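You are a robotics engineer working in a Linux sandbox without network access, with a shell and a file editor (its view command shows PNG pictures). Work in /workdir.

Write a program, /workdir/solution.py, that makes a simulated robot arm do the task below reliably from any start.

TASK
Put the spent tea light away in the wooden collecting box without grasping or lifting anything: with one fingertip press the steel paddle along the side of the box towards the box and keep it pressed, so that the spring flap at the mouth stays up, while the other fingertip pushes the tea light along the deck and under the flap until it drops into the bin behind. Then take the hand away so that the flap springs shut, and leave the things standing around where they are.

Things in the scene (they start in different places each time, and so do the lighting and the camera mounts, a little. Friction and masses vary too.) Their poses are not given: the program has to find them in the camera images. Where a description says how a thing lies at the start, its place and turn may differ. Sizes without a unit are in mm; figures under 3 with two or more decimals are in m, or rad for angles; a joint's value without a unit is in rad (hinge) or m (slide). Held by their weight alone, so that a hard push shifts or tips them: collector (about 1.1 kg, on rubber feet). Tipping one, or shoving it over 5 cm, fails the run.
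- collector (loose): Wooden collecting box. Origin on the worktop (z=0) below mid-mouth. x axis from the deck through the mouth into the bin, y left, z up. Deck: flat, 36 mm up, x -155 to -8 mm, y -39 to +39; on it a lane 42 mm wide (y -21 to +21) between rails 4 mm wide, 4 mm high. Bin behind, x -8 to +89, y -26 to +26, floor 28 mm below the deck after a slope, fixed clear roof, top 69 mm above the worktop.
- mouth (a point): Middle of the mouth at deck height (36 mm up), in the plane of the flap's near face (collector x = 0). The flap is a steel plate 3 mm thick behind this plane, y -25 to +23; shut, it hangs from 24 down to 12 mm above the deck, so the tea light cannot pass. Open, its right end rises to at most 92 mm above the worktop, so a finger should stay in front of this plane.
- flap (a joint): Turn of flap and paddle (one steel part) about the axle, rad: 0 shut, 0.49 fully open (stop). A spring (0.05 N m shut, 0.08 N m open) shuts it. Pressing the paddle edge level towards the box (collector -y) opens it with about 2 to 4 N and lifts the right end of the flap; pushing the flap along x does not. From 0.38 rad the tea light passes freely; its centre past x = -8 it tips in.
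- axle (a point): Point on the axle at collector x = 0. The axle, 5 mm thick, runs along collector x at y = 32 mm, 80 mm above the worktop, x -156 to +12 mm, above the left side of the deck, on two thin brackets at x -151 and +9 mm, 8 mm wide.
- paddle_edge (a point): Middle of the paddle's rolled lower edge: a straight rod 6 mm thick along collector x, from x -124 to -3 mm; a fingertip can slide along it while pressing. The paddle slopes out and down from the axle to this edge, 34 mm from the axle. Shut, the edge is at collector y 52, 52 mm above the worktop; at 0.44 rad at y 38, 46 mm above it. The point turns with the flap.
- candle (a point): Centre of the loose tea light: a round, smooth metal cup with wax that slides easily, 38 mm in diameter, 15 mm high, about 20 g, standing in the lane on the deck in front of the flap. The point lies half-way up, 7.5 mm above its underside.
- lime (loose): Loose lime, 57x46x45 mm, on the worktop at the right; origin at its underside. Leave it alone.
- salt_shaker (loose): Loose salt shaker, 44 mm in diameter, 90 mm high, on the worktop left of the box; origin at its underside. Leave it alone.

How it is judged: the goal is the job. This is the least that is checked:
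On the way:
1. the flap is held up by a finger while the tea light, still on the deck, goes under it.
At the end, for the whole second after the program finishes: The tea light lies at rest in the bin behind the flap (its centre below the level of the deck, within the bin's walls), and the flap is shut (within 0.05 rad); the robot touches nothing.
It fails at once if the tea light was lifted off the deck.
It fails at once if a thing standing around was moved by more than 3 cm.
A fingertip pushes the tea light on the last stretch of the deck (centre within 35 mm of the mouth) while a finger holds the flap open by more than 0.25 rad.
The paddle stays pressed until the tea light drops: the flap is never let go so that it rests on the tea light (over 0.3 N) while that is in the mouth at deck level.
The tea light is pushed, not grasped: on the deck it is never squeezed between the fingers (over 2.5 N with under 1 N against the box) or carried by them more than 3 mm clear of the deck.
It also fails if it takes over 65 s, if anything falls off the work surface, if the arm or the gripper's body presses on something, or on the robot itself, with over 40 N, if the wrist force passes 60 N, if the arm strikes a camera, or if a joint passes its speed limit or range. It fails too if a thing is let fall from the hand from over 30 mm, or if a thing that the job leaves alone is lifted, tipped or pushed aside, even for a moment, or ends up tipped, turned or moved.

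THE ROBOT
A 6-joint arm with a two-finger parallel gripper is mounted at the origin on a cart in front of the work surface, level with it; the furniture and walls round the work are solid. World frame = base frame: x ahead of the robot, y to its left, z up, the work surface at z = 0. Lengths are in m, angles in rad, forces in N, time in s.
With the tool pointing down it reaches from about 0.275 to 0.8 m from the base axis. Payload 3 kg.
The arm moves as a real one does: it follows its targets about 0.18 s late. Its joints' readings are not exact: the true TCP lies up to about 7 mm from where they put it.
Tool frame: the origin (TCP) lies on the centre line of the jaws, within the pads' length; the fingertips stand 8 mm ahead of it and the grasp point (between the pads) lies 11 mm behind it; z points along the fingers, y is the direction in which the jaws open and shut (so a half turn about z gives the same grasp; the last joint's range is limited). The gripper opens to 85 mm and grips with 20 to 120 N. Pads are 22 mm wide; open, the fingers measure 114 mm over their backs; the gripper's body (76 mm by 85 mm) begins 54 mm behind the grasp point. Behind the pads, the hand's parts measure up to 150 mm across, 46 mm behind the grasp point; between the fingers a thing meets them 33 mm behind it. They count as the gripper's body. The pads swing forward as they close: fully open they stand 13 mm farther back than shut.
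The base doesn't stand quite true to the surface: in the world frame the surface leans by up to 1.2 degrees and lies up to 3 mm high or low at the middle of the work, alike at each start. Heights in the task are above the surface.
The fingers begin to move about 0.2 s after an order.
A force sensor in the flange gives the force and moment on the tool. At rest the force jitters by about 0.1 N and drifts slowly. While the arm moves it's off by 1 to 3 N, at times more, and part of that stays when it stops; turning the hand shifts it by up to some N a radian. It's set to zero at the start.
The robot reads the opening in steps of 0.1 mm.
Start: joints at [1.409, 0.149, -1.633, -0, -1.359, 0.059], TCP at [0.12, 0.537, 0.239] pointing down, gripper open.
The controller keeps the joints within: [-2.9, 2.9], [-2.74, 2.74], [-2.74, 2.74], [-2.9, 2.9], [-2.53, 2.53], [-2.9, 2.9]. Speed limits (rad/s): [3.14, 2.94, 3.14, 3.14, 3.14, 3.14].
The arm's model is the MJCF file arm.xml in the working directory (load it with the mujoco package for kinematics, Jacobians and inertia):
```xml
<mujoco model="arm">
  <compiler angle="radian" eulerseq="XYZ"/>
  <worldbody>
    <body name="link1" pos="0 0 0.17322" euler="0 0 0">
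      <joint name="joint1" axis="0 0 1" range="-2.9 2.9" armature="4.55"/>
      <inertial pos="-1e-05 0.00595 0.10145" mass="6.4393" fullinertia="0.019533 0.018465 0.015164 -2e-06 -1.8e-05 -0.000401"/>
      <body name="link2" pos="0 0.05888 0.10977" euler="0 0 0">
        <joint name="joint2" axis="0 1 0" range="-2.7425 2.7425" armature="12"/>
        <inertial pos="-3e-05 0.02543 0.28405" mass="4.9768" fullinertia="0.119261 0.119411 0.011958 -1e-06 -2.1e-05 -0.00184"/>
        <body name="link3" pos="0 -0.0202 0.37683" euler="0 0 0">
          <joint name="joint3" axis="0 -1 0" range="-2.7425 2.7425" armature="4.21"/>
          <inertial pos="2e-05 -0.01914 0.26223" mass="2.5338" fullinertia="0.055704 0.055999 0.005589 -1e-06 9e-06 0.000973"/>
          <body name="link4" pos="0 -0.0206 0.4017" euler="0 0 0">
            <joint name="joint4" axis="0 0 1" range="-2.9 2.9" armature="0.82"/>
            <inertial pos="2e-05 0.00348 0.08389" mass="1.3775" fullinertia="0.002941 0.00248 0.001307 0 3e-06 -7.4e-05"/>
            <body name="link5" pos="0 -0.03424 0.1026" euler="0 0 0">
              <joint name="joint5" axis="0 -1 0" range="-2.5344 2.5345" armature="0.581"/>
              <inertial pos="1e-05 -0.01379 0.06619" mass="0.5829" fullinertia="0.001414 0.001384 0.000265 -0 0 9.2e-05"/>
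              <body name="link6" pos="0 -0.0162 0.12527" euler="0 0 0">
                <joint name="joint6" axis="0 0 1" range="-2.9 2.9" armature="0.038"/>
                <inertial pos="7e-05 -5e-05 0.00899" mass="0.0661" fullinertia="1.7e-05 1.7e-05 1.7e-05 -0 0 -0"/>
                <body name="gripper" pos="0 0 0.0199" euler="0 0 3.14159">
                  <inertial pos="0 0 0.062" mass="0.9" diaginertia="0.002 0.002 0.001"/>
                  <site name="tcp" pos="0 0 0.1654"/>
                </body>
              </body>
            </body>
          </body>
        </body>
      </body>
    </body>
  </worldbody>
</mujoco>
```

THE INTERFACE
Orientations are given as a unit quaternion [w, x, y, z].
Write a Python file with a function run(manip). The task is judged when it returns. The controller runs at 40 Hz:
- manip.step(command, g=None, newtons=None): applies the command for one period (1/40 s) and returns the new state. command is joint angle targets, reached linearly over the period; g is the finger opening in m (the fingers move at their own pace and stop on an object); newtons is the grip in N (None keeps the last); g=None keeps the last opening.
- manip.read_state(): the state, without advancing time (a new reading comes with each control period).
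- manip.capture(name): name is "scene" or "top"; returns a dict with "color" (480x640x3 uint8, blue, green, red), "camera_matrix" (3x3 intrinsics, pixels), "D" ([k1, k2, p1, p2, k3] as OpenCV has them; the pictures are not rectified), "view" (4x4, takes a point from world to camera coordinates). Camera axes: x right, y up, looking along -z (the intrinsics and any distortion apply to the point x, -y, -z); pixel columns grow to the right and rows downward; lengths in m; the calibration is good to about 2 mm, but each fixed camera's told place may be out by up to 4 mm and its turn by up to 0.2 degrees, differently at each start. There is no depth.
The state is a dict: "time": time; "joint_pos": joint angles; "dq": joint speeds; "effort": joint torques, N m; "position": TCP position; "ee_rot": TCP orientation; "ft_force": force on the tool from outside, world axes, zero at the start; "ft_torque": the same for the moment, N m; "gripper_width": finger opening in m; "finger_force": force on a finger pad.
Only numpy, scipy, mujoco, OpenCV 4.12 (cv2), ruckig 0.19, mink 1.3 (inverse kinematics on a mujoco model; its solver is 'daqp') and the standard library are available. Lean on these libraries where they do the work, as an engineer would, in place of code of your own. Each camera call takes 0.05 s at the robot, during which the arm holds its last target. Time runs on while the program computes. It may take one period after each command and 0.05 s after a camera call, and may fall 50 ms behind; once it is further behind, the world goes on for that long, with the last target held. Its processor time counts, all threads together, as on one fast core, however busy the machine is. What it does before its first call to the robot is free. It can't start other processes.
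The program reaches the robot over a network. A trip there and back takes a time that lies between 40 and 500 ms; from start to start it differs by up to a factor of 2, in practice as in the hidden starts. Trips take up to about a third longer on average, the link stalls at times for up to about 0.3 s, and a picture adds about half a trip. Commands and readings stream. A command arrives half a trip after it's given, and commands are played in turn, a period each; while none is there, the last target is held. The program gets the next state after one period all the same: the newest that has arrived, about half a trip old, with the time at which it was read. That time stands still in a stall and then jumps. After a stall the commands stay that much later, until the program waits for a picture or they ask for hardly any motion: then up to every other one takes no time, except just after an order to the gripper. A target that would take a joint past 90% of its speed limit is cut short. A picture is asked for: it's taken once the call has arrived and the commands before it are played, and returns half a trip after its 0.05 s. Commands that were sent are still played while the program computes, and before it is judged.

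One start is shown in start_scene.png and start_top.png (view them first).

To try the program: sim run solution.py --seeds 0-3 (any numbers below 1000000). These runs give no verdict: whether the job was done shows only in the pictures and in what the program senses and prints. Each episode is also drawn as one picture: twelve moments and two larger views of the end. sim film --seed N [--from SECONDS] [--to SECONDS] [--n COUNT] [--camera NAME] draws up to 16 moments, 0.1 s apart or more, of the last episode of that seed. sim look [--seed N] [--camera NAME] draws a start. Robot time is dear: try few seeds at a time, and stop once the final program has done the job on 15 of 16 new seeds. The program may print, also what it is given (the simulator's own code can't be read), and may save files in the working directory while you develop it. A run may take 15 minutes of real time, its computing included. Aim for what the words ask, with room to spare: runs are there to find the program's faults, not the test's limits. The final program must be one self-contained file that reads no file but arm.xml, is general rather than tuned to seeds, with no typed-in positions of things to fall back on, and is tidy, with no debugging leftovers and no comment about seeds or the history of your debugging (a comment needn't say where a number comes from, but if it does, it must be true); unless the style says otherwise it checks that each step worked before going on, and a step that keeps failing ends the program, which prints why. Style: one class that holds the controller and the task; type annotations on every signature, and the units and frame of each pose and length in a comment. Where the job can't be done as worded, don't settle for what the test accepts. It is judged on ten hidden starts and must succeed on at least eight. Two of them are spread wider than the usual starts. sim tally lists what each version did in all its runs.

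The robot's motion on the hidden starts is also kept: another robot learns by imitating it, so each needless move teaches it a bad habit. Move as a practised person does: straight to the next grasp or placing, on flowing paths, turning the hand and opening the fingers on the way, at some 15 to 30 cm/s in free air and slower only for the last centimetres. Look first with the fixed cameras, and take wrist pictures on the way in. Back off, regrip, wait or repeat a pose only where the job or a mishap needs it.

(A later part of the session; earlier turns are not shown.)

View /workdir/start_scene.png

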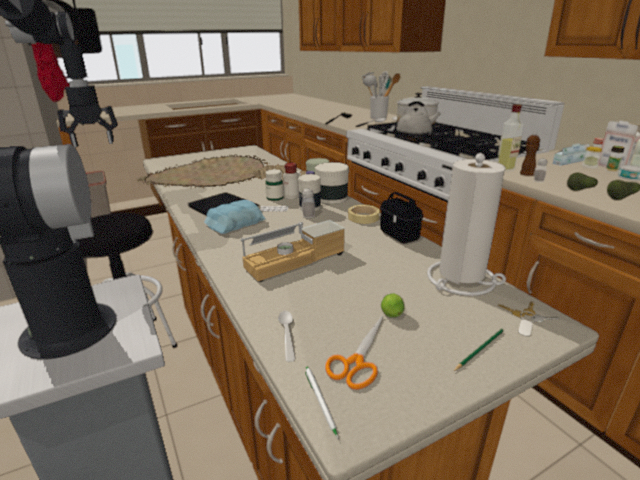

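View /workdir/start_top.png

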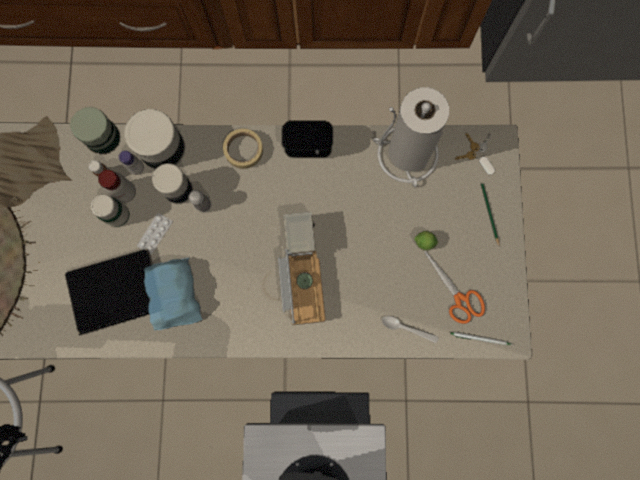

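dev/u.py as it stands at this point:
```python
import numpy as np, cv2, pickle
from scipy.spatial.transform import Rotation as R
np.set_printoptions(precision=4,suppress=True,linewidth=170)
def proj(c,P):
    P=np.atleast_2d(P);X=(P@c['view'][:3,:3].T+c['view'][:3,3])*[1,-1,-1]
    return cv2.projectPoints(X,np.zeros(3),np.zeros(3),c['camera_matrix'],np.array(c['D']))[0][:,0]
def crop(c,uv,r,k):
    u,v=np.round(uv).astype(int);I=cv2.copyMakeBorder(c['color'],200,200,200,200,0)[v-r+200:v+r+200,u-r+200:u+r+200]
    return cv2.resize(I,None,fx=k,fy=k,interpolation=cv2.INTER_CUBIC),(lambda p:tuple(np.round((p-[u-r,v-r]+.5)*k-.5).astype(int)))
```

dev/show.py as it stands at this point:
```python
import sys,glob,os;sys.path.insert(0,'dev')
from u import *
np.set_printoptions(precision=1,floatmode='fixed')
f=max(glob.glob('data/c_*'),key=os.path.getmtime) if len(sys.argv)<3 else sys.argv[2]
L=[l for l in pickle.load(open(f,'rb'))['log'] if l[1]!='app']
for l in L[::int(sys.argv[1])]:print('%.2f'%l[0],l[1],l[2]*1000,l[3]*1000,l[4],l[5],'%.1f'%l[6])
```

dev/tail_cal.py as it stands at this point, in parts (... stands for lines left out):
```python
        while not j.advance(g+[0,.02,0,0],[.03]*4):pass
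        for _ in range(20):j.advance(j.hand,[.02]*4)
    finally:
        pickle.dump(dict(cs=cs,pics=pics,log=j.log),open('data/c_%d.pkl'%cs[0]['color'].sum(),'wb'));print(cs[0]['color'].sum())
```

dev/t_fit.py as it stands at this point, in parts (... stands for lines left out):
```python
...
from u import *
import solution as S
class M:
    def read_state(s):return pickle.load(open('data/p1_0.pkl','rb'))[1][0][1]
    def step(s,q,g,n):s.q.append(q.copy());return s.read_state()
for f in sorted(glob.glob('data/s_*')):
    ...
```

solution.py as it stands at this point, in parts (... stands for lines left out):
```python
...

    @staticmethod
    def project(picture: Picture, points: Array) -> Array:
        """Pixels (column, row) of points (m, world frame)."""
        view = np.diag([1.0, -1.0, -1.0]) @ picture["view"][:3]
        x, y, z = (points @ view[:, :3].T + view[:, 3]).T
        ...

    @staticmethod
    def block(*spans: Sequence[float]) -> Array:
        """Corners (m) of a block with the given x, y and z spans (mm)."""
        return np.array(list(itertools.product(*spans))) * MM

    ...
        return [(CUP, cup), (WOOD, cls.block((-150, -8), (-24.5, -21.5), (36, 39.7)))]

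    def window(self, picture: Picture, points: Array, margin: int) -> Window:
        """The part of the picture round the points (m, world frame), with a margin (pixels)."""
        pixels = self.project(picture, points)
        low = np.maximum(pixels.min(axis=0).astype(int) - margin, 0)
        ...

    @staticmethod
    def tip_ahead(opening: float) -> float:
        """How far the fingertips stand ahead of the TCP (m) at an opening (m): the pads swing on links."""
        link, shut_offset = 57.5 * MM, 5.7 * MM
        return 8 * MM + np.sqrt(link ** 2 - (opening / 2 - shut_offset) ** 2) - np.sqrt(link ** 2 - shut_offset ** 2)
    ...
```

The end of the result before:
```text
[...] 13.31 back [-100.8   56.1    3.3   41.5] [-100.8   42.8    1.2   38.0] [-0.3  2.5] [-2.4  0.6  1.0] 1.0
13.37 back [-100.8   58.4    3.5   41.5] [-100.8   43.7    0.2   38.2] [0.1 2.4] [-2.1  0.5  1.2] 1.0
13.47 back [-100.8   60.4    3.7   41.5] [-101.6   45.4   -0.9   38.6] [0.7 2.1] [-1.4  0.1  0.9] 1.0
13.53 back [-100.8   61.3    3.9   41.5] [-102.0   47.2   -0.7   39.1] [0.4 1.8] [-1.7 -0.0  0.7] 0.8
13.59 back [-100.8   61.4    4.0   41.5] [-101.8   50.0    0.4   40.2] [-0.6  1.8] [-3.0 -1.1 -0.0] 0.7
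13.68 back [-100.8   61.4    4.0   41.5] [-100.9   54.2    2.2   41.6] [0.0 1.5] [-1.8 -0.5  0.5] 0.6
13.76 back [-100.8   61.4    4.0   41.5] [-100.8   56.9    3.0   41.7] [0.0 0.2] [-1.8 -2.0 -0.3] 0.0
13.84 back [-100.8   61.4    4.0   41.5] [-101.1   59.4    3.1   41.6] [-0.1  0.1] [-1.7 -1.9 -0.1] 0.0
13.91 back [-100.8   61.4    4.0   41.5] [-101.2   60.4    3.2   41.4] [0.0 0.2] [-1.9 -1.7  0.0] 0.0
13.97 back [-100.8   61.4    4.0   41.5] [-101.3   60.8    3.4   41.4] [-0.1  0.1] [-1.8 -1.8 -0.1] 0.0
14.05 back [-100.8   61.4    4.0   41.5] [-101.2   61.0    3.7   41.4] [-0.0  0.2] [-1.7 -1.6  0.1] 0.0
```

```bash
cd /workdir; cat > solution.py <<'E'
"""Put the tea light away: the left fingertip holds the paddle in, the right one pushes.

The two fixed cameras give the collector's pose. Over the deck the scene camera shows where the
right fingertip really is, but for its distance along the line of sight; the first touch of the
paddle settles that. The hand then slides along the deck with the paddle held in.

Frames: "world" is the robot's base frame. "Collector" has its origin on the worktop below the
mouth, x along the lane into the bin, y left and z up. Lengths are in m, angles in rad.
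A "hand" is four collector-frame lengths: the x of the pads' middle, the y of the left pad's face,
the y of the right pad's face and the z of the fingertips. The fingers point down the collector's z.
"""
from __future__ import annotations

import itertools
from typing import Any, Callable, Iterator, Sequence

import cv2
import mink
import mujoco
import numpy as np
import ruckig
from scipy.interpolate import BPoly
from scipy.optimize import least_squares
from scipy.spatial.transform import Rotation

Array = np.ndarray
Picture = dict[str, Any]
Part = tuple[int, Array]                # material, corners of a convex solid (m, in the thing's frame)
Window = tuple[slice, slice]            # rows and columns of a picture

MM = 1e-3                               # m
PERIOD = 1 / 40                         # s
ATTEMPTS = 3
LATEST_START = 42.0                     # s; an attempt begun later might not end in time

# The collector and the tea light (m, collector frame).
DECK_Z = 36 * MM
AXLE = np.array([0, 32, 80]) * MM
PADDLE_SHUT_Y = 55 * MM                 # outer side of the paddle's edge, flap shut
PADDLE_HELD_Y = 41.3 * MM               # the same at 0.44 rad, 1.8 mm short of the stop
CANDLE_RADIUS = 19 * MM

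# The hand (m, collector frame, unless said otherwise).
PAD_HALF_WIDTH = 11 * MM
SENSOR_TO_TIP = 165 * MM                # m along the fingers: the lever of a force at the fingertips
HAND_TURN = Rotation.from_euler("x", np.pi)     # tool frame in the collector frame
PUSHER_Y = 4 * MM                       # right pad's face, with the pad in the middle of the lane
PUSH_Z = 43.5 * MM                      # above the deck, below the middle of the paddle's edge
FIRST_PRESS_X = -126 * MM               # from here on the left pad is alongside the paddle
PUSH_END_X = -24 * MM                   # the tea light is over the edge, the pad short of the flap
GRIP = 20.0                             # N, the gripper's least

# Drawing of models for comparison with the pictures.
SUPERSAMPLE = 4
WOOD, STEEL, ROOF, CUP = range(4)       # materials of the collector and the tea light
PAD, BACK = range(2)                    # materials of a finger


class StepFailed(Exception):
    """A step of the job did not have the effect it should."""


class TeaLightJob:
    """The arm's controller and the job it does."""

    def __init__(self, manip: Any) -> None:
        self.manip = manip
        self.arm = mink.Configuration(mujoco.MjModel.from_xml_path("arm.xml"))
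        self.tcp_task = mink.FrameTask("tcp", "site", position_cost=1.0, orientation_cost=0.3)
        self.state: dict[str, Any] = manip.read_state()
        self.arm.update(np.array(self.state["joint_pos"]))
        self.home = self.commanded_tcp()        # TCP position (m) and turn, world frame: clear of both views
        self.turn = Rotation.identity()         # collector frame in the world frame
        self.origin = np.zeros(3)               # m, world frame: the collector, as the joint readings have it
        self.seen_origin = np.zeros(3)          # m, world frame: the collector, as the scene camera has it
        self.sight = np.zeros(3)                # scene camera's line of sight per m of y, collector frame
        self.start_x = 0.0                      # m, collector frame: the pads' place behind the tea light
        self.hand = np.zeros(4)                 # m: the commanded hand
        self.hand_speed = np.zeros(4)           # m/s
        self.hand_acceleration = np.zeros(4)    # m/s^2
        self.idle_moment = np.zeros(3)          # N m, world axes: the wrist's reading with the hand free

    # ---------------------------------------------------------------- the job

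    def run(self) -> None:
        """Do the job; after a mishap, get out of the cameras' way and start afresh."""
        for attempt in range(1, ATTEMPTS + 1):
            try:
                self.put_away()
            except StepFailed as failure:
                print(f"Attempt {attempt} failed: {failure}.")
            else:
                print("The tea light is in the bin and the flap is shut.")
                return
            if attempt == ATTEMPTS or self.state["time"] > LATEST_START:
                break
            self.fly(*self.home, opening=80 * MM)
        print("Giving up: the job is not done.")

    def put_away(self) -> None:
        """One attempt, from the first look to the last. It ends with the hand clear of the box."""
        scene, top = self.manip.capture("scene"), self.manip.capture("top")
        self.find_collector(scene, top)
        self.approach()
        try:
            self.find_hand(scene)
            self.lower()
            self.press_paddle()
            self.push()
        finally:
            self.withdraw()
        self.check_result(scene, self.manip.capture("scene"))

    def approach(self) -> None:
        """Fly in from above until the open fingers straddle the axle, behind the tea light."""
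        self.hand = np.array([self.start_x - 3 * MM, 68 * MM, -12 * MM, 62 * MM])
        self.hand_speed, self.hand_acceleration = np.zeros(4), np.zeros(4)
        self.fly(self.tcp_for(self.hand), self.turn * HAND_TURN, opening=self.hand[1] - self.hand[2])

    def find_hand(self, empty_scene: Picture) -> None:
        """Remove the error between arm and camera across the scene camera's line of sight."""
        self.hold(0.2)
        picture = self.manip.capture("scene")
        self.state = self.manip.read_state()
        self.idle_moment = np.array(self.state["ft_torque"])
        x, _, right, z = self.measured_hand()
        expected = self.turn.apply([x, right, z]) + self.seen_origin    # m, world frame
        sight = expected - np.linalg.inv(picture["view"])[:3, 3]
        seen = self.see_fingertip(empty_scene, picture, expected, sight)
        self.sight = self.turn.inv().apply(sight)
        self.sight /= self.sight[1]
        self.shift_collector(self.turn.inv().apply(expected - seen))

    def lower(self) -> None:
        """Bring the fingertips below the top of the tea light, and start closing them."""
        goals = [np.array([self.start_x, 64 * MM, -6 * MM, 50 * MM])]
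        if self.start_x < FIRST_PRESS_X:        # the tea light has to be pushed up to the paddle first
            goals = [np.array([x, 64 * MM, PUSHER_Y, 46 * MM]) for x in (self.start_x, FIRST_PRESS_X)]
        for goal in goals:
            closing = 0.015 if goal is goals[-1] else 0.0
            for _ in self.glide(goal, 0.06, end_speed=(0, -closing, 0, 0)):
                if self.state["finger_force"] > 2.5:
                    raise StepFailed("a finger struck something on the way down")

    def press_paddle(self) -> None:
        """Close in on the paddle, note where the left pad meets it, and press the flap open from there."""
        x = max(self.start_x, FIRST_PRESS_X)
        stroke = PADDLE_SHUT_Y - PADDLE_HELD_Y
        free_y = self.measured_hand()[1]        # m, collector frame: the left pad, last known to be free
        for _ in range(round(4 / PERIOD)):
            if self.tip_force()[1] > 1.0 and self.state["finger_force"] > 0.3:
                break
            free_y = self.measured_hand()[1]
            if free_y < PADDLE_SHUT_Y - 14 * MM or self.state["finger_force"] > 2.5:
                raise StepFailed("the left finger missed the paddle")
            # However late the readings come, this goal is short of the flap's stop.
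            next(self.glide(np.array([x, free_y - stroke, 0, 47 * MM]), 0.015))
        else:
            raise StepFailed("the left finger did not reach the paddle")
        touch_y = (free_y + self.measured_hand()[1]) / 2
        self.shift_collector(self.sight * (touch_y - PADDLE_SHUT_Y))
        for _ in self.glide(np.array([x, PADDLE_HELD_Y, PUSHER_Y, PUSH_Z]), 0.025):
            self.check_paddle_held()

    def push(self) -> None:
        """Slide along the paddle, pushing the tea light under the flap and over the edge of the deck."""
        for _ in self.glide(np.array([PUSH_END_X, PADDLE_HELD_Y, PUSHER_Y, PUSH_Z]), 0.05):
            self.check_paddle_held()
        for _ in range(10):                     # the tea light drops before the flap is let go
            self.hold(PERIOD)
            self.check_paddle_held()

    def check_paddle_held(self) -> None:
        """The fingers should feel the flap's spring, and little else."""
        along, across = self.tip_force()
        if self.state["finger_force"] < 0.2 and across < 0.5:
            raise StepFailed("the left finger lost the paddle")
        if along < -8.0 or across > 7.0 or self.state["finger_force"] > 5.0:
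            raise StepFailed(f"the hand is blocked ({-along:.1f} N along the lane, {across:.1f} N across it)")

    def withdraw(self) -> None:
        """Let the paddle swing back, and lift the hand away."""
        x, left, _, z = self.hand
        x = min(x, PUSH_END_X - 4 * MM)
        released = np.array([x, max(left, PADDLE_SHUT_Y + 5 * MM), -4 * MM, z + 6 * MM])
        for _ in self.glide(released, 0.06, end_speed=(0, 0.01, 0, 0.05)):
            pass
        for _ in self.glide(np.array([x - 10 * MM, 68 * MM, -8 * MM, 170 * MM]), 0.2):
            pass

    def check_result(self, before: Picture, after: Picture) -> None:
        """The lane should be bare wood from end to end, and the flap as it was at first."""
        lane = np.linspace([-140 * MM, -4 * MM, DECK_Z + 3 * MM], [-12 * MM, -4 * MM, DECK_Z + 3 * MM], 65)
        pixels = self.project(after, self.turn.apply(lane) + self.seen_origin).astype(np.float32)
        warmth = self.warmth(after["color"])
        along = cv2.remap(warmth, pixels[None], None, cv2.INTER_LINEAR)[0]
        worktop = np.median(warmth[self.window(after, self.turn.apply(lane) + self.seen_origin, 60)])
        if np.sum(along - worktop < 0.35 * (np.median(along) - worktop)) > 2:
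            raise StepFailed("the tea light is still on the deck")
        if self.flap_angle(after) - self.flap_angle(before) > 0.1:
            raise StepFailed("the flap has not shut")

    # ---------------------------------------------------------------- moving and feeling

    def command(self, position: Array, turn: Rotation, opening: float) -> None:
        """One period towards a TCP pose (m, world frame) and a finger opening (m)."""
        rotation = mink.SO3(turn.as_quat(scalar_first=True))
        self.tcp_task.set_target(mink.SE3.from_rotation_and_translation(rotation, position))
        for _ in range(2):
            self.arm.integrate_inplace(mink.solve_ik(self.arm, [self.tcp_task], PERIOD, "daqp"), PERIOD)
        self.state = self.manip.step(self.arm.q, opening, GRIP)

    def commanded_tcp(self) -> tuple[Array, Rotation]:
        """The TCP's last commanded position (m) and turn, world frame."""
        pose = self.arm.get_transform_frame_to_world("tcp", "site")
        return pose.translation().copy(), Rotation.from_matrix(pose.rotation().as_matrix())

    def fly(self, end: Array, end_turn: Rotation, opening: float) -> None:
        """One arc above the clutter to a TCP pose (m, world frame), with the fingers at opening (m)."""
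        start, start_turn = self.commanded_tcp()
        if np.linalg.norm(end - start) < MM:
            return
        above = np.r_[end[:2], max(start[2], end[2])]
        path = BPoly(np.array([start, (start + above) / 2, above, above, (above + end) / 2, end])[:, None], [0, 1])
        knots = np.linspace(0, 1, 400)
        length = np.r_[0, np.cumsum(np.linalg.norm(np.diff(path(knots), axis=0), axis=1))]
        swing = (end_turn * start_turn.inv()).as_rotvec()
        plan, timing = ruckig.InputParameter(1), ruckig.Trajectory(1)
        plan.target_position, plan.max_velocity, plan.max_jerk = [length[-1]], [0.3], [1.5]
        plan.max_acceleration, plan.min_acceleration = [0.5], [-0.3]
        ruckig.Ruckig(1).calculate(plan, timing)
        for time in np.arange(PERIOD, timing.duration + PERIOD, PERIOD):
            gone = timing.at_time(time)[0][0]
            share = min(1.0, gone / (0.88 * length[-1]))    # the turn ends before the fingers are down
            turn = Rotation.from_rotvec(swing * share ** 2 * (3 - 2 * share)) * start_turn
            self.command(path(np.interp(gone, length, knots)), turn, opening)

    def glide(self, goal: Array, speed: float, end_speed: Sequence[float] = (0, 0, 0, 0)) -> Iterator[None]:
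        """Carry the present motion on to the hand goal, at up to speed (m/s); yields after each period."""
        plan, motion = ruckig.InputParameter(4), ruckig.Trajectory(4)
        plan.current_position, plan.current_velocity = self.hand, self.hand_speed
        plan.current_acceleration = self.hand_acceleration
        plan.target_position, plan.target_velocity = goal, end_speed
        plan.max_velocity, plan.max_acceleration, plan.max_jerk = [speed] * 4, [0.4] * 4, [3.0] * 4
        ruckig.Ruckig(4).calculate(plan, motion)
        for count in range(1, int(motion.duration / PERIOD) + 2):
            self.hand, self.hand_speed, self.hand_acceleration = map(np.array, motion.at_time(count * PERIOD))
            self.hold(PERIOD)
            yield

    def hold(self, seconds: float) -> None:
        """Command the present hand for a time (s)."""
        for _ in range(round(seconds / PERIOD)):
            self.command(self.tcp_for(self.hand), self.turn * HAND_TURN, self.hand[1] - self.hand[2])

    def shift_collector(self, shift: Array) -> None:
        """Correct the collector's place by shift (m, collector frame) without moving the arm."""
        self.origin = self.origin + self.turn.apply(shift)
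        self.hand = self.hand - shift[[0, 1, 1, 2]]

    @staticmethod
    def tip_ahead(opening: float) -> float:
        """How far the fingertips stand ahead of the TCP (m) at an opening (m): the pads swing on links."""
        link, inward = 57.5 * MM, 5.7 * MM      # a link's length, and its end's inward offset when shut
        return 8 * MM + np.sqrt(link ** 2 - (opening / 2 - inward) ** 2) - np.sqrt(link ** 2 - inward ** 2)

    def tcp_for(self, hand: Array) -> Array:
        """The TCP position (m, world frame) for a hand."""
        x, left, right, z = hand
        return self.turn.apply([x, (left + right) / 2, z + self.tip_ahead(left - right)]) + self.origin

    def measured_hand(self) -> Array:
        """The hand by the newest readings."""
        x, y, z = self.turn.inv().apply(self.state["position"] - self.origin)
        opening = self.state["gripper_width"]
        return np.array([x, y + opening / 2, y - opening / 2, z - self.tip_ahead(opening)])

    def tip_force(self) -> Array:
        """Force on the fingertips (N, collector x and y), from the wrist's moment: it is steadier than its force."""
        about_x, about_y, _ = self.turn.inv().apply(self.state["ft_torque"] - self.idle_moment)
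        return np.array([-about_y, about_x]) / SENSOR_TO_TIP

    # ---------------------------------------------------------------- seeing

    def find_collector(self, scene: Picture, top: Picture) -> None:
        """Fit the collector and the tea light to both pictures, allowing for the error in each camera's place."""
        x, y, yaw, candle_x = self.spot_collector(top)
        # The unknowns: a placing (see collector_matcher), then each camera's error (m, world frame).
        estimate = np.r_[x, y, 0, 0, 0, yaw, candle_x, 0, np.zeros(6)]
        prior = np.r_[np.inf, np.inf, 3 * MM, 0.015, 0.015, np.inf, np.inf, 2 * MM, [3 * MM] * 6] ** -2
        views = [np.c_[np.eye(8), np.eye(8, 3) * (k == 0), np.eye(8, 3) * (k == 1)] for k in range(2)]
        matchers = [self.collector_matcher(picture, estimate[:8]) for picture in (scene, top)]
        for _ in range(12):
            normal, pull, agreement = np.diag(prior), -prior * estimate, 1.0
            for view, match in zip(views, matchers):
                own_normal, own_pull, own_agreement = match(view @ estimate)
                normal, pull = normal + view.T @ own_normal @ view, pull + view.T @ own_pull
                agreement = min(agreement, own_agreement)
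            change = np.linalg.solve(normal, pull)
            estimate += 1.3 * change            # the robust weights make plain steps fall short
            if np.abs(change[[0, 1, 2, 6, 8, 9, 10]]).max() < 0.2 * MM and np.abs(change[4:6]).max() < 0.001:
                break
        if agreement < 0.7 or np.abs(estimate[8:]).max() > 12 * MM:
            raise StepFailed("the pictures do not fit the collector")
        self.turn = Rotation.from_euler("xyz", estimate[3:6])
        self.origin, self.seen_origin = estimate[:3], estimate[:3] + estimate[8:11]
        self.start_x = estimate[6] - CANDLE_RADIUS - PAD_HALF_WIDTH - 8 * MM

    def spot_collector(self, top: Picture) -> Array:
        """Rough x, y (m) and yaw (rad) of the collector, world frame, and the tea light's x (m, collector frame).

        From above, the deck is a patch of wood of known size with the tea light as a hole in it.
        """
        cell = 2.5 * MM
        x, y = np.meshgrid(np.arange(0.25, 0.85, cell), np.arange(-0.4, 0.4, cell))     # m, world frame
        pixels = self.project(top, np.c_[x.ravel(), y.ravel(), np.full(x.size, DECK_Z)]).astype(np.float32)
        plan = cv2.remap(self.warmth(top["color"]), pixels.reshape(*x.shape, 2), None, cv2.INTER_LINEAR)
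        plan = cv2.GaussianBlur(plan - np.median(plan), (0, 0), 0.7)
        found = []
        for threshold in (0.03, 0.045, 0.06):
            wood = cv2.morphologyEx((plan > threshold).astype(np.uint8), cv2.MORPH_OPEN, np.ones((3, 3)))
            _, labels, stats, _ = cv2.connectedComponentsWithStats(wood)
            for label in np.flatnonzero((stats[:, cv2.CC_STAT_AREA] > 700) & (stats[:, cv2.CC_STAT_AREA] < 3000)):
                blob = labels == label
                centre, sides, angle = cv2.minAreaRect(np.c_[x[blob], y[blob]].astype(np.float32))
                along = np.exp(1j * np.radians(angle + 90 * (sides[0] < sides[1])))
                along *= np.sign(along.real)    # the deck faces the robot
                mouth = complex(*centre) + 78 * MM * along
                local = (x + 1j * y - mouth) / along
                hole = ~blob & (abs(local.imag) < 15 * MM) & (abs(local.real + 78 * MM) < 68 * MM)
                misfit = abs(max(sides) - 152 * MM) + abs(min(sides) - 74 * MM)
                if misfit < 30 * MM and hole.sum() > 80:
                    found.append((misfit, mouth.real, mouth.imag, np.angle(along), np.median(local.real[hole])))
        if not found:
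            raise StepFailed("the top picture shows no deck with a tea light on it")
        return np.array(min(found)[1:])

    def collector_matcher(self, picture: Picture, start: Array) -> Callable[[Array], tuple[Array, Array, float]]:
        """A function that compares the picture with the collector drawn at a placing near start.

        A placing is the origin (m) with roll, pitch and yaw (rad), world frame, and the tea light's x and y
        (m, collector frame). The function gives the normal equations of a step to a better placing, and
        the share of the pixels that agree.
        """
        box = self.box_parts() + self.flap_parts(0.0)
        corners = Rotation.from_euler("xyz", start[3:6]).apply(np.vstack([points for _, points in box]))
        window = self.window(picture, corners + start[:3], 7)

        def drawn(placing: Array) -> Array:
            parts = box + self.candle_parts(placing[6:])
            return self.draw(picture, window, parts, Rotation.from_euler("xyz", placing[3:6]), placing[:3])

        near = cv2.dilate(drawn(start).sum(axis=2), np.ones((9, 9))) > 0.1
        colour = picture["color"][window][near]
        seen = self.warmth(colour)

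        def shares(placing: Array) -> Array:
            things = drawn(placing)[near]
            return np.c_[things, 1 - things.sum(axis=1)]    # the rest is worktop

        def match(placing: Array) -> tuple[Array, Array, float]:
            here = shares(placing)
            brightness = np.linalg.lstsq(here, colour.sum(axis=1), rcond=None)[0]
            mix = here * brightness / (here @ brightness)[:, None]
            weight = np.ones(len(seen))
            for _ in range(3):                  # each material's warmth, with Cauchy weights against clutter
                levels = np.linalg.solve(mix.T * weight @ mix, mix.T * weight @ seen)
                scatter = 0.2 * abs(levels[WOOD] - levels[-1])
                residual = (seen - mix @ levels) / scatter
                weight = 1 / (1 + residual ** 2)
            steps = 0.8 * np.array([MM, MM, MM, 0.01, 0.01, 0.01, MM, MM])
            moved = np.array([[shares(placing + sign * step) for step in np.diag(steps)] for sign in (1, -1)])
            ahead, behind = moved @ (brightness * levels) / (moved @ brightness)
            slope = (ahead - behind) / (2 * scatter * steps[:, None])
            weighted = slope * weight / 9       # neighbouring pixels share their errors
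            return weighted @ slope.T, weighted @ residual, float(np.mean(abs(residual) < 1.5))

        return match

    def see_fingertip(self, before: Picture, now: Picture, expected: Array, sight: Array) -> Array:
        """The end of the right pad's face (m, world frame), sought round expected across the line of sight."""
        parts = self.finger_parts()
        sideways = np.cross([0, 0, 1], sight)
        axes = np.array([sideways, np.cross(sight, sideways)])
        axes /= np.linalg.norm(axes, axis=1)[:, None]
        surround = self.turn.apply(self.block((-15, 15), (-12, 2), (-7, 22))) + expected

        # To the nearest pixel, by the black stripe of the finger's back.
        small, large = self.window(now, surround, 0), self.window(now, surround, 10)
        brightness = now["color"][large].mean(axis=2, dtype=np.float32)
        darkness = np.clip(1.4 - (brightness - np.percentile(brightness, 4)) / 30, 0, 1)
        stripe = self.draw(now, small, parts, self.turn, expected)[..., BACK]
        _, likeness, _, corner = cv2.minMaxLoc(cv2.matchTemplate(darkness, stripe, cv2.TM_CCOEFF_NORMED))
        if likeness < 0.6:
            raise StepFailed("the scene picture does not show the fingertip")
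        shift = np.array(corner) - (small[1].start - large[1].start, small[0].start - large[0].start)
        pixels_per_m = (self.project(now, expected + axes * MM) - self.project(now, expected[None])) / MM
        rough = expected + np.linalg.solve(pixels_per_m.T, shift) @ axes

        # Closer, by drawing the finger over the earlier picture, darkened by the hand's shadow.
        patch = self.window(now, surround + rough - expected, 1)
        seen, behind = (picture["color"][patch].astype(float) for picture in (now, before))
        clear = self.draw(now, patch, parts, self.turn, rough).sum(axis=2) < 0.03
        light_now, light_before = (cv2.GaussianBlur(clear * c.sum(axis=2), (0, 0), 1.5) for c in (seen, behind))
        behind *= (light_now / (light_before + 1e-9))[..., None]

        def mismatch(offset_mm: Array) -> Array:
            shares = self.draw(now, patch, parts, self.turn, rough + offset_mm * MM @ axes)[..., :2].reshape(-1, 2)
            finger = seen.reshape(-1, 3) - (1 - shares.sum(axis=1))[:, None] * behind.reshape(-1, 3)
            return (finger - shares @ np.linalg.lstsq(shares, finger, rcond=None)[0]).ravel()

        def slope(offset_mm: Array) -> Array:
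            return np.array([mismatch(offset_mm + step) - mismatch(offset_mm - step) for step in np.eye(2)]).T / 2

        fit = least_squares(mismatch, np.zeros(2), slope, loss="soft_l1", f_scale=8.0, max_nfev=8)
        return rough + fit.x * MM @ axes

    def flap_angle(self, picture: Picture) -> float:
        """The angle (rad) at which the drawn flap and paddle best explain a scene picture."""
        box = self.box_parts()
        swept = np.vstack([corners for angle in (0.0, 0.5) for _, corners in self.flap_parts(angle)])
        window = self.window(picture, self.turn.apply(swept) + self.seen_origin, 3)
        angles = np.arange(-0.1, 0.51, 0.04)
        drawings = np.array([self.draw(picture, window, box + self.flap_parts(angle), self.turn, self.seen_origin)
                             for angle in angles])
        changing = cv2.dilate(np.ptp(drawings[..., STEEL], axis=0), np.ones((3, 3))) > 0.3
        seen = self.warmth(picture["color"][window][changing])
        misfits = []
        for drawing in drawings:
            shares = np.c_[drawing[changing], np.ones(len(seen))]
            misfits.append(np.abs(seen - shares @ np.linalg.lstsq(shares, seen, rcond=None)[0]).sum())
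        return float(angles[np.argmin(misfits)])

    @staticmethod
    def warmth(colour: Array) -> Array:
        """Red less blue as a share of the brightness: high on wood, low on steel, and blind to shadows."""
        bgr = colour.astype(np.float32) + 4
        return (bgr[..., 2] - bgr[..., 0]) / bgr.sum(axis=-1)

    @staticmethod
    def project(picture: Picture, points: Array) -> Array:
        """Pixels (column, row) of points (m, world frame)."""
        view = np.diag([1.0, -1.0, -1.0]) @ picture["view"][:3]
        return cv2.projectPoints(points @ view[:, :3].T + view[:, 3], np.zeros(3), np.zeros(3),
                                 picture["camera_matrix"], np.asarray(picture["D"], float))[0][:, 0]

    def window(self, picture: Picture, points: Array, margin: int) -> Window:
        """The part of the picture round the points (m, world frame), with a margin (pixels)."""
        pixels = self.project(picture, points)
        low = np.maximum(pixels.min(axis=0).astype(int) - margin, 0)
        high = np.minimum(pixels.max(axis=0).astype(int) + margin + 1, picture["color"].shape[1::-1])
        return slice(low[1], high[1]), slice(low[0], high[0])

    def draw(self, picture: Picture, window: Window, parts: list[Part], turn: Rotation, origin: Array) -> Array:
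        """Each material's share of each pixel, for parts at turn and origin (m, world frame), last on top."""
        rows, columns = window
        size = (columns.stop - columns.start, rows.stop - rows.start)
        pixels = self.project(picture, turn.apply(np.vstack([corners for _, corners in parts])) + origin)
        fine = (pixels - (columns.start, rows.start) + 0.5) * SUPERSAMPLE - 0.5
        fixed_point = np.round(fine * 16).astype(np.int32)
        canvas = np.zeros((size[1] * SUPERSAMPLE, size[0] * SUPERSAMPLE, 4), np.uint8)
        first = 0
        for material, corners in parts:
            outline = cv2.convexHull(fixed_point[first:first + len(corners)])
            cv2.fillConvexPoly(canvas, outline, [255 * (k == material) for k in range(4)], shift=4)
            first += len(corners)
        shares = cv2.resize(canvas, size, interpolation=cv2.INTER_AREA).astype(np.float32) / 255
        return cv2.GaussianBlur(shares, (5, 5), 0.6)

    # ---------------------------------------------------------------- shapes
    # They are about half a millimetre under size, as a filled polygon includes its border pixels.

    @staticmethod
    def block(*spans: Sequence[float]) -> Array:
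        """Corners (m) of a block with the given x, y and z spans (mm)."""
        return np.array(list(itertools.product(*spans))) * MM

    @staticmethod
    def rod(ends: Sequence[float], y: float, z: float, radius: float) -> Array:
        """Corners (m) of a rod along x, from its ends, its axis and its radius (mm)."""
        ring = radius * np.exp(1j * np.arange(8) * np.pi / 4)
        return np.array([(x, y + point.real, z + point.imag) for x in ends for point in ring]) * MM

    @classmethod
    def box_parts(cls) -> list[Part]:
        """Deck, bin, roof and the axle's brackets (m, collector frame)."""
        return [(WOOD, cls.block((-154.5, -8), (-38.3, 38.3), (4.5, 35.7))),
                (WOOD, cls.block((-8, 93), (-32, 32), (4.5, 35.7))),
                (STEEL, cls.block((8, 10), (28.5, 35.5), (50, 83))),
                (WOOD, cls.block((3, 93), (-32, 32), (4.5, 67))),
                (ROOF, cls.block((3, 93), (-32, 32), (67.5, 68.7))),
                (STEEL, cls.block((-152, -150), (28.5, 35.5), (36, 80)))]

    @classmethod
    def flap_parts(cls, angle: float) -> list[Part]:
        """Paddle, its edge, axle and flap (m, collector frame), opened by angle (rad)."""
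        shut = [np.vstack([cls.rod((-121, -6), 32, 80, 0.2), cls.rod((-121, -6), 52, 52, 0.2)]),
                cls.rod((-123.5, -3.5), 52, 52, 2.0),
                cls.rod((-155.5, 11.5), 32, 80, 2.0),
                cls.block((0.5, 2.5), (-24.5, 22.5), (48.5, 59.5))]
        return [(STEEL, Rotation.from_euler("x", -angle).apply(corners - AXLE) + AXLE) for corners in shut]

    @classmethod
    def candle_parts(cls, centre: Array) -> list[Part]:
        """The tea light at centre (m, collector x and y) and the right rail, which hides its foot."""
        rim = (CANDLE_RADIUS - 0.7 * MM) * np.exp(1j * np.arange(20) * np.pi / 10) + complex(*centre)
        cup = np.vstack([np.c_[rim.real, rim.imag, np.full(20, z)] for z in (DECK_Z, DECK_Z + 14.7 * MM)])
        return [(CUP, cup), (WOOD, cls.block((-150, -8), (-24.5, -21.5), (36, 39.7)))]

    @classmethod
    def finger_parts(cls) -> list[Part]:
        """The right finger's grey pad and black back (m, collector axes, from the end of the pad's face)."""
        back = np.vstack([cls.block((-6.3, 6.3), [-7.5], (3.5, 45)), cls.block((-6.3, 6.3), [-13], (9, 45))])
        return [(PAD, cls.block((-10.5, 10.5), (-7.5, -0.5), (0.5, 37))), (BACK, back)]


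def run(manip: Any) -> None:
    TeaLightJob(manip).run()
E
cat > dev/tail.py <<'E'

class Dev(TeaLightJob):
    tag='app'
    def command(self,*a):
        assert self.state['time']<32
        super().command(*a);self.log.append((self.state['time'],self.tag,self.hand.copy(),self.measured_hand(),self.tip_force(),self.turn.inv().apply(self.state['ft_force']),self.state['finger_force']))
    def shift_collector(self,s):print('shift',(s*1000).round(1));super().shift_collector(s)
    def lower(self):self.tag='low';super().lower()
    def press_paddle(self):self.tag='press';super().press_paddle()
    def withdraw(self):self.tag='out';super().withdraw()
    def flap_angle(self,p):a=super().flap_angle(p);print('flap',round(a,2));return a
    def push(self):
        self.tag='push';super().push()
        if not CAL:return
        self.hold(.3);self.manip.capture('scene');self.tag='stop';g=self.hand.copy();f0=self.state['finger_force']
        for _ in self.glide(g+[0,-.005,.005,0],.002):
            if self.state['finger_force']>f0+.7:print('STOP at',(self.measured_hand()*1000).round(1));break
        self.tag='back'
        for _ in self.glide(np.array([-.04,.062,0,.042]),.04):pass
        self.hold(.7);self.tag='deck'
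        for _ in self.glide(self.hand-[0,0,0,.012],.003):
            if self.state['finger_force']>.2:print('DECK at',(self.measured_hand()*1000).round(1));break
class Tap:
    def __init__(s,m):s.m=m;s.pics=[];s.step=m.step;s.read_state=m.read_state
    def capture(s,n):s.pics.append(s.m.capture(n));return s.pics[-1]
def run(manip):
    import pickle
    t=Tap(manip);j=Dev(t);j.log=[]
    try:j.run()
    finally:
        k=t.pics[0]['color'].sum()
        P=[l for l in j.log if l[1]=='push']
        print('id',k,'box',j.origin.round(3),j.turn.as_euler('xyz').round(3),'x0',round(j.start_x,3))
        if P:
            H=np.array([l[3] for l in P])*1000;F=np.array([[*l[4],l[6]] for l in P]);m=H[:,0]>-68
            print('push z',H[m,3].min().round(1),H[m,3].max().round(1),'left',H[m,1].min().round(1),H[m,1].max().round(1),'F',F.min(0).round(1),F.max(0).round(1))
        pickle.dump(dict(pics=t.pics,log=j.log,turn=j.turn.as_quat(),seen=j.seen_origin),open('data/c_%d.pkl'%k,'wb'))
E
cat > dev/mock.py <<'E'
import sys,glob;sys.path[:0]=['dev','.']
from u import *
import solution as S
d=pickle.load(open(sorted(glob.glob('data/h_*'))[0],'rb'));s0=pickle.load(open('data/p1_0.pkl','rb'))[1][0][1]
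class M:
    t=0;buf=[dict(s0,time=0)]*20;pics=[*d['cs'],d['h'],d['cs'][0]]*3
    def capture(s,n):s.buf=[s.buf[-1]]*20;return s.pics.pop(0)
    def read_state(s):return s.buf[0]
    def step(s,q,g,n):
        s.t+=.025;p=j.commanded_tcp()[0];on=j.hand[1]<.055 and j.hand[1]>0
        s.buf=s.buf[1:]+[dict(s0,time=s.t,position=p,gripper_width=g,finger_force=1.2*on,ft_torque=j.turn.apply([.4*on,0,0]))];return s.buf[0]
m=M();j=S.TeaLightJob(m);j.run();print(m.t)
E
python dev/mock.py && (cat solution.py dev/tail.py; echo CAL=True) > dev/r.py && sim run dev/r.py --seeds 1 && python dev/show.py 4
```

```text
Attempt 1 failed: the tea light is still on the deck.
Attempt 2 failed: the tea light is still on the deck.
Attempt 3 failed: the tea light is still on the deck.
Giving up: the job is not done.
38.2499999999989
seed 1: ran (19.1 s, 0.39 s of it while the program computed)
  peaks (forces smoothed over 0.04 s; joint_speed as a share of its limit): {'wrist_N': 29.02, 'joint_speed': 0.27}
  printed:
    shift [-0.9 -2.9 -5.2]
    shift [-2.  -2.6  1.8]
    STOP at [-24.   38.7   6.6  43.4]
    DECK at [-40.4  62.    0.1  37.3]
    flap 0.02
    flap 0.02
    The tea light is in the bin and the flap is shut.
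    id 110975316 box [ 0.514  0.019 -0.006] [ 0.003 -0.02   0.313] x0 -0.111
    push z 43.3 43.5 left 41.3 41.7 F [-2.6  2.6  1.2] [0.6 5.6 2.4]
seed 1 drawn, picture: /workdir/pics/film_21_1.png
1 run
5.22 low [-113.3   70.9   -9.0   67.2] [-113.2   70.8   -9.3   67.5] [-0.0  0.1] [-4.5  0.9  0.6] 0.0
5.32 low [-113.0   70.2   -8.6   66.2] [-113.2   70.8   -9.3   67.4] [-0.1  0.0] [-4.5  0.9  0.9] 0.0
5.42 low [-112.5   68.8   -7.9   62.1] [-113.3   70.8   -9.2   67.3] [-0.0 -0.0] [-4.3  0.9  0.5] 0.0
5.53 low [-112.1   67.4   -7.3   56.2] [-113.3   70.8   -9.2   67.3] [-0.0  0.0] [-4.4  0.8  0.6] 0.0
5.61 low [-111.7   66.0   -6.6   51.5] [-113.3   70.8   -9.2   67.2] [-0.0  0.1] [-4.6  1.0  0.7] 0.0
5.71 low [-111.3   64.6   -6.0   50.0] [-113.2   70.6   -9.0   66.1] [-0.1  0.0] [-4.8  0.9  0.3] 0.0
5.80 press [-111.2   63.2   -5.9   49.9] [-112.6   69.6   -8.3   63.1] [0.0 0.1] [-4.5  0.8  0.5] 0.0
5.92 press [-111.2   61.7   -4.9   49.4] [-111.6   68.1   -7.2   57.0] [-0.1 -0.0] [-4.9  1.5 -0.2] 0.0
6.02 press [-111.2   60.2   -4.0   49.0] [-111.3   67.1   -6.7   53.1] [-0.0  0.1] [-4.5  1.5 -0.0] 0.0
6.08 press [-111.2   58.7   -3.1   48.6] [-111.5   66.0   -6.4   51.3] [0.0 0.0] [-4.4  0.7  0.6] 0.0
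6.21 press [-111.2   57.2   -2.5   48.3] [-111.8   64.0   -6.1   49.9] [-0.1 -0.0] [-4.6  1.2  0.5] 0.0
6.31 press [-111.2   55.7   -2.0   48.0] [-111.9   62.7   -5.6   49.3] [-0.0  0.0] [-4.6  1.2  0.3] 0.0
6.42 press [-111.2   54.2   -1.6   47.8] [-112.0   61.0   -4.5   48.6] [-0.1 -0.0] [-4.7  1.3  0.2] 0.0
6.51 press [-111.2   52.7   -1.3   47.7] [-112.0   59.8   -3.6   48.0] [-0.1  0.1] [-4.4  1.2  0.2] 0.0
6.62 press [-111.2   51.2   -1.1   47.5] [-112.1   58.4   -3.0   47.6] [-0.0 -0.0] [-4.6  1.3  0.1] 0.0
6.71 press [-111.2   49.7   -0.8   47.4] [-112.3   57.0   -2.4   47.1] [-0.1  0.0] [-4.8  1.3  0.5] 0.0
6.82 press [-111.2   48.2   -0.7   47.4] [-112.4   55.5   -1.9   46.6] [-0.0 -0.0] [-4.4  1.4 -0.1] 0.0
6.92 press [-111.2   46.7   -0.5   47.3] [-112.6   54.0   -1.5   46.3] [-0.1  0.1] [-4.6  1.6 -0.0] 0.0
7.02 press [-111.2   45.2   -0.4   47.2] [-112.7   52.5   -1.2   45.9] [0.1 0.8] [-4.0  1.8  0.4] 0.4
7.12 press [-109.5   46.1    2.4   45.2] [-110.6   54.0    2.0   44.3] [-0.3  2.8] [-4.9  4.5 -0.9] 1.3
7.22 press [-110.2   43.6    3.1   44.5] [-110.0   52.2    2.1   44.7] [-0.5  2.8] [-5.0  3.6 -1.4] 1.3
7.30 press [-111.0   41.6    3.8   43.8] [-109.7   51.0    2.1   44.9] [-0.4  2.8] [-5.1  3.6 -1.5] 1.3
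7.41 press [-111.2   41.3    4.0   43.5] [-109.5   49.3    2.1   45.1] [-0.2  2.9] [-5.0  3.7 -1.0] 1.4
7.53 push [-110.7   41.3    4.0   43.5] [-109.5   47.4    2.1   45.0] [0.3 2.9] [-4.6  4.1 -1.3] 1.4
7.62 push [-107.6   41.3    4.0   43.5] [-109.8   45.4    2.3   44.7] [0.3 3.1] [-4.2  4.2 -1.4] 1.4
7.72 push [-102.7   41.3    4.0   43.5] [-110.1   43.0    3.1   44.3] [0.6 3.0] [-3.8  3.9 -1.3] 1.4
7.82 push [-97.7  41.3   4.0  43.5] [-110.2   41.6    3.8   44.0] [0.5 3.1] [-4.0  4.0 -0.8] 1.4
7.91 push [-92.7  41.3   4.0  43.5] [-110.2   41.3    3.9   44.0] [0.5 3.0] [-3.7  3.9 -1.2] 1.4
8.03 push [-87.7  41.3   4.0  43.5] [-109.7   41.2    3.8   44.1] [-1.4  3.0] [-6.0  4.5 -0.4] 1.3
8.12 push [-82.7  41.3   4.0  43.5] [-105.7   40.3    2.9   44.6] [-1.4  3.0] [-5.5  3.5 -0.1] 1.3
8.19 push [-77.7  41.3   4.0  43.5] [-102.3   39.5    2.2   44.6] [-2.0  4.6] [-6.3  5.6 -0.0] 2.0
8.32 push [-72.7  41.3   4.0  43.5] [-95.7  39.2   1.8  43.9] [-1.3  2.8] [-6.2  3.7  0.2] 1.2
8.43 push [-67.7  41.3   4.0  43.5] [-90.4  39.8   2.5  43.6] [-1.3  2.8] [-6.1  3.3  0.1] 1.2
8.53 push [-62.7  41.3   4.0  43.5] [-85.0  40.5   3.2  43.6] [-1.3  2.7] [-6.2  3.5 -0.2] 1.2
8.62 push [-57.7  41.3   4.0  43.5] [-79.6  41.0   3.6  43.5] [-1.3  2.7] [-5.6  3.6  0.0] 1.2
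8.72 push [-52.7  41.3   4.0  43.5] [-74.6  41.2   3.9  43.5] [-1.4  2.8] [-6.2  3.4 -0.3] 1.2
8.81 push [-47.7  41.3   4.0  43.5] [-70.0  41.4   4.1  43.5] [-1.3  2.8] [-5.7  3.2  0.1] 1.2
8.88 push [-42.7  41.3   4.0  43.5] [-66.6  41.5   4.2  43.5] [-1.3  2.7] [-6.4  3.0  0.0] 1.2
9.01 push [-37.7  41.3   4.0  43.5] [-60.5  41.6   4.3  43.5] [-1.3  2.8] [-6.3  3.3 -0.6] 1.2
9.09 push [-32.7  41.3   4.0  43.5] [-56.4  41.6   4.3  43.5] [-1.3  2.7] [-6.1  3.1 -0.3] 1.2
9.22 push [-27.8  41.3   4.0  43.5] [-50.1  41.7   4.3  43.5] [-1.2  2.7] [-5.7  3.3  0.5] 1.2
9.32 push [-24.5  41.3   4.0  43.5] [-44.8  41.7   4.3  43.5] [-1.3  2.7] [-6.2  3.5  0.2] 1.2
9.43 push [-24.0  41.3   4.0  43.5] [-39.8  41.7   4.3  43.5] [-1.3  2.7] [-6.1  3.6 -0.2] 1.2
9.51 push [-24.0  41.3   4.0  43.5] [-35.6  41.7   4.4  43.5] [-1.3  2.6] [-6.1  3.3 -0.0] 1.2
9.62 push [-24.0  41.3   4.0  43.5] [-30.3  41.4   4.0  43.5] [-1.2  2.8] [-6.1  3.6  0.4] 1.2
9.72 push [-24.0  41.3   4.0  43.5] [-26.4  41.3   4.0  43.4] [-1.2  2.7] [-5.5  3.3  0.3] 1.2
9.82 push [-24.0  41.3   4.0  43.5] [-24.6  41.3   4.0  43.3] [-1.2  2.7] [-6.0  3.4  0.4] 1.2
9.91 push [-24.0  41.3   4.0  43.5] [-24.4  41.4   4.0  43.3] [-1.3  2.8] [-6.3  3.3 -0.1] 1.2
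10.42 stop [-24.0  41.3   4.0  43.5] [-24.0  41.3   4.0  43.6] [-1.0  2.9] [-5.7  3.7 -1.0] 1.3
10.53 stop [-24.0  41.1   4.2  43.5] [-24.0  41.3   4.0  43.6] [-1.1  2.9] [-6.2  3.7 -0.9] 1.3
10.62 stop [-24.0  40.9   4.4  43.5] [-24.0  41.3   4.0  43.6] [-1.2  2.9] [-5.9  3.6 -0.9] 1.3
10.70 stop [-24.0  40.7   4.6  43.5] [-24.0  41.3   4.0  43.6] [-1.2  2.9] [-5.9  3.6 -0.8] 1.3
10.78 stop [-24.0  40.5   4.8  43.5] [-24.0  41.3   4.0  43.6] [-1.1  3.0] [-5.9  3.5 -1.1] 1.3
10.88 stop [-24.0  40.3   5.0  43.5] [-24.0  41.3   4.1  43.6] [-1.1  2.9] [-5.9  3.7 -0.9] 1.3
11.02 stop [-24.0  40.1   5.2  43.5] [-24.0  41.0   4.3  43.5] [-0.9  3.0] [-5.7  3.7 -1.0] 1.4
11.12 stop [-24.0  39.9   5.4  43.5] [-24.0  40.8   4.5  43.5] [-0.8  3.1] [-5.6  3.6 -1.1] 1.4
11.22 stop [-24.0  39.7   5.6  43.5] [-24.0  40.6   4.7  43.4] [-0.7  3.0] [-5.6  3.6 -1.3] 1.4
11.32 stop [-24.0  39.5   5.8  43.5] [-24.0  40.4   4.9  43.4] [-0.6  3.1] [-5.2  3.5 -1.2] 1.4
11.42 stop [-24.0  39.3   6.0  43.5] [-24.0  40.2   5.1  43.4] [-0.5  3.1] [-5.4  3.7 -1.3] 1.4
11.49 stop [-24.0  39.1   6.2  43.5] [-24.0  40.1   5.2  43.3] [-0.4  2.9] [-5.3  3.7 -1.4] 1.4
11.61 stop [-24.0  38.9   6.4  43.5] [-24.1  39.8   5.5  43.3] [1.2 3.0] [-3.8  3.6 -0.5] 1.3
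11.69 stop [-24.0  38.7   6.6  43.5] [-24.1  39.6   5.7  43.2] [1.1 3.0] [-3.9  3.6 -0.7] 1.3
11.82 stop [-24.0  38.5   6.8  43.5] [-24.1  39.4   5.9  43.2] [1.0 3.0] [-4.1  3.6 -1.1] 1.4
11.92 stop [-24.0  38.3   7.0  43.5] [-24.0  39.2   6.1  43.4] [0.0 3.1] [-5.0  3.8 -1.4] 1.4
12.00 stop [-24.0  38.1   7.2  43.5] [-24.0  39.0   6.3  43.4] [-0.3  3.1] [-4.9  3.3 -1.5] 1.4
12.12 stop [-24.0  37.9   7.4  43.5] [-24.0  38.8   6.5  43.4] [-0.2  3.1] [-5.0  3.6 -1.3] 1.4
12.20 back [-24.0  37.7   7.6  43.5] [-24.0  38.7   6.6  43.3] [-0.3  4.6] [-4.9  5.0 -1.2] 2.0
12.32 back [-24.9  38.5   7.0  43.3] [-24.0  38.5   6.8  43.3] [-0.2  5.2] [-4.9  5.3 -0.2] 2.2
12.42 back [-27.3  41.8   6.0  43.1] [-24.0  38.3   7.0  43.3] [-0.2  5.5] [-4.9  5.3  0.6] 2.4
12.51 back [-29.7  45.8   4.9  42.9] [-24.0  38.2   7.2  43.3] [-0.1  5.8] [-4.8  5.8  1.4] 2.4
12.62 back [-32.0  49.8   3.8  42.7] [-24.0  38.0   7.4  43.2] [-0.1  6.4] [-4.7  6.2  2.3] 2.7
12.72 back [-34.4  53.8   2.8  42.6] [-24.0  37.8   7.6  43.2] [-0.0  6.2] [-4.8  6.1  2.6] 2.6
12.82 back [-36.8  57.8   1.7  42.4] [-24.1  38.7   6.7  43.3] [0.7 2.4] [-3.6  2.5  0.9] 1.1
12.88 back [-39.1  61.1   0.7  42.2] [-25.5  40.6   6.3  43.2] [0.9 2.5] [-3.1  2.9  0.5] 1.1
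13.02 back [-40.0  62.0   0.0  42.0] [-30.6  46.7   5.1  42.4] [0.5 1.9] [-4.2  1.8  0.8] 0.8
13.10 back [-40.0  62.0  -0.0  42.0] [-32.7  50.1   4.4  42.3] [0.4 1.8] [-3.9  2.6  0.7] 0.7
13.22 back [-40.0  62.0  -0.0  42.0] [-35.6  54.8   3.0  42.2] [-0.1  0.0] [-3.8  0.4  0.8] 0.0
13.31 back [-40.0  62.0  -0.0  42.0] [-37.8  58.3   1.8  42.0] [-0.1 -0.1] [-3.7  1.1  0.2] 0.0
13.42 back [-40.0  62.0  -0.0  42.0] [-39.5  61.3   0.3  42.2] [-0.0 -0.1] [-4.4  0.7  0.2] 0.0
13.52 back [-40.0  62.0  -0.0  42.0] [-39.8  61.9  -0.1  42.2] [ 0.0 -0.0] [-4.0  1.1  0.5] 0.0
13.62 back [-40.0  62.0  -0.0  42.0] [-39.9  61.9  -0.0  42.1] [-0.1  0.0] [-3.7  0.8  0.4] 0.0
13.72 back [-40.0  62.0  -0.0  42.0] [-39.9  61.9  -0.0  42.0] [-0.1 -0.0] [-4.0  1.0  0.2] 0.0
13.82 deck [-40.0  62.0  -0.0  41.9] [-40.0  62.0  -0.0  42.0] [0.0 0.0] [-4.0  1.0  0.0] 0.0
13.92 deck [-40.0  62.0  -0.0  41.6] [-40.0  62.0   0.0  42.0] [-0.0  0.0] [-4.0  1.1  0.3] 0.0
13.97 deck [-40.0  62.0  -0.0  41.3] [-40.0  62.0   0.0  41.9] [-0.1  0.1] [-3.8  0.6  0.3] 0.0
14.12 deck [-40.0  62.0  -0.0  41.0] [-40.0  62.0   0.0  41.9] [-0.0 -0.0] [-3.8  1.0  0.3] 0.0
14.22 deck [-40.0  62.0  -0.0  40.7] [-39.9  62.0   0.0  41.9] [-0.0 -0.0] [-4.0  1.0  0.3] 0.0
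14.32 deck [-40.0  62.0  -0.0  40.4] [-39.8  62.0  -0.0  41.9] [0.0 0.0] [-4.1  1.0  0.3] 0.0
14.40 deck [-40.0  62.0  -0.0  40.1] [-39.7  61.9  -0.0  41.8] [-0.0  0.0] [-4.2  1.0  0.3] 0.0
14.53 deck [-40.0  62.0  -0.0  39.8] [-39.6  61.9  -0.0  41.8] [-0.0  0.0] [-4.4  1.2  0.1] 0.0
14.60 deck [-40.0  62.0  -0.0  39.5] [-39.5  61.9  -0.1  41.8] [-0.1  0.0] [-4.2  1.0  0.1] 0.0
14.72 deck [-40.0  62.0  -0.0  39.2] [-39.3  61.9  -0.1  41.7] [-0.1  0.1] [-4.3  1.0  0.1] 0.0
14.82 deck [-40.0  62.0  -0.0  38.9] [-39.2  61.9  -0.1  41.7] [-0.1  0.0] [-4.4  0.8  0.1] 0.0
14.92 deck [-40.0  62.0  -0.0  38.6] [-39.0  61.8  -0.1  41.6] [-0.0  0.1] [-4.4  1.3  0.1] 0.0
15.03 deck [-40.0  62.0  -0.0  38.3] [-38.9  61.8  -0.1  41.4] [-0.1  0.0] [-4.5  0.6  0.2] 0.0
15.12 deck [-40.0  62.0  -0.0  38.0] [-39.3  61.9  -0.1  40.4] [-0.1  0.0] [-4.7  0.7  0.5] 0.0
15.20 deck [-40.0  62.0  -0.0  37.7] [-39.5  61.9  -0.1  39.7] [-0.0 -0.0] [-4.5  0.6 -0.1] 0.0
15.32 deck [-40.0  62.0  -0.0  37.4] [-39.7  61.9  -0.0  39.0] [-0.1  0.0] [-4.3  0.8 -0.0] 0.0
15.43 deck [-40.0  62.0  -0.0  37.1] [-39.7  61.9  -0.0  38.6] [-0.1 -0.0] [-4.3  0.6  0.4] 0.0
15.51 deck [-40.0  62.0  -0.0  36.8] [-39.7  61.9  -0.0  38.4] [-0.1 -0.0] [-4.3  1.0  0.3] 0.0
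15.62 deck [-40.0  62.0  -0.0  36.5] [-40.2  62.0   0.0  37.6] [-0.1  0.0] [-4.7  0.8 -0.1] 0.0
15.72 out [-40.0  62.0  -0.0  36.2] [-40.4  62.0   0.1  37.3] [-1.0 -0.6] [-5.0  1.0  4.1] 2.0
15.80 out [-40.0  61.8  -0.9  35.9] [-40.4  62.0   0.0  37.2] [-1.0 -1.5] [-5.1  1.0  7.7] 3.8
15.93 out [-40.0  61.5  -3.1  37.0] [-40.3  62.0   0.0  37.2] [-3.5 -2.4] [-7.6  1.5 13.2] 6.6
16.02 out [-40.0  61.8  -4.0  41.0] [-40.4  62.0   0.0  37.1] [-3.3 -3.2] [-7.5  1.4 17.7] 8.7
16.12 out [-40.2  62.6  -4.1  46.2] [-40.4  61.9  -0.1  37.0] [-3.4 -0.3] [-7.8  4.6 21.6] 10.7
16.23 out [-41.1  63.1  -4.5  53.7] [-40.3  61.8  -0.1  36.9] [-5.3 -1.7] [-9.3  5.0 30.0] 14.8
16.30 out [-42.1  63.6  -4.9  65.0] [-40.4  62.3  -0.3  37.0] [-3.2  6.0] [-7.3 10.9 23.6] 11.8
16.43 out [-43.1  64.2  -5.3  80.3] [-40.5  63.3  -1.5  37.4] [0.0 0.2] [-4.4  0.9  0.2] 0.0
16.52 out [-44.1  64.7  -5.6  99.2] [-41.8  64.1  -1.8  38.9] [-0.1  0.1] [-4.7  0.9 -1.1] 0.0
16.60 out [-45.0  65.2  -6.0 119.0] [-43.4  64.8  -1.9  43.5] [-0.2 -0.0] [-4.5  1.0 -0.9] 0.0
16.73 out [-46.0  65.7  -6.4 137.0] [-44.9  65.8  -2.1  56.4] [-0.2  0.1] [-4.6  1.7 -1.1] 0.0
16.82 out [-47.0  66.3  -6.8 151.2] [-45.2  66.3  -2.3  69.9] [-0.1  0.1] [-4.5  1.7 -1.3] 0.0
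16.93 out [-47.9  66.8  -7.1 161.4] [-45.2  66.4  -3.1  89.0] [-0.1  0.0] [-3.6  0.6  0.1] 0.0
17.02 out [-48.9  67.3  -7.5 167.5] [-45.9  66.8  -3.6 106.5] [-0.1  0.0] [-4.1  0.8 -0.1] 0.0
17.12 out [-49.8  67.8  -7.9 169.8] [-46.6  67.3  -4.1 126.7] [-0.1  0.1] [-4.5  1.4 -0.1] 0.0
```

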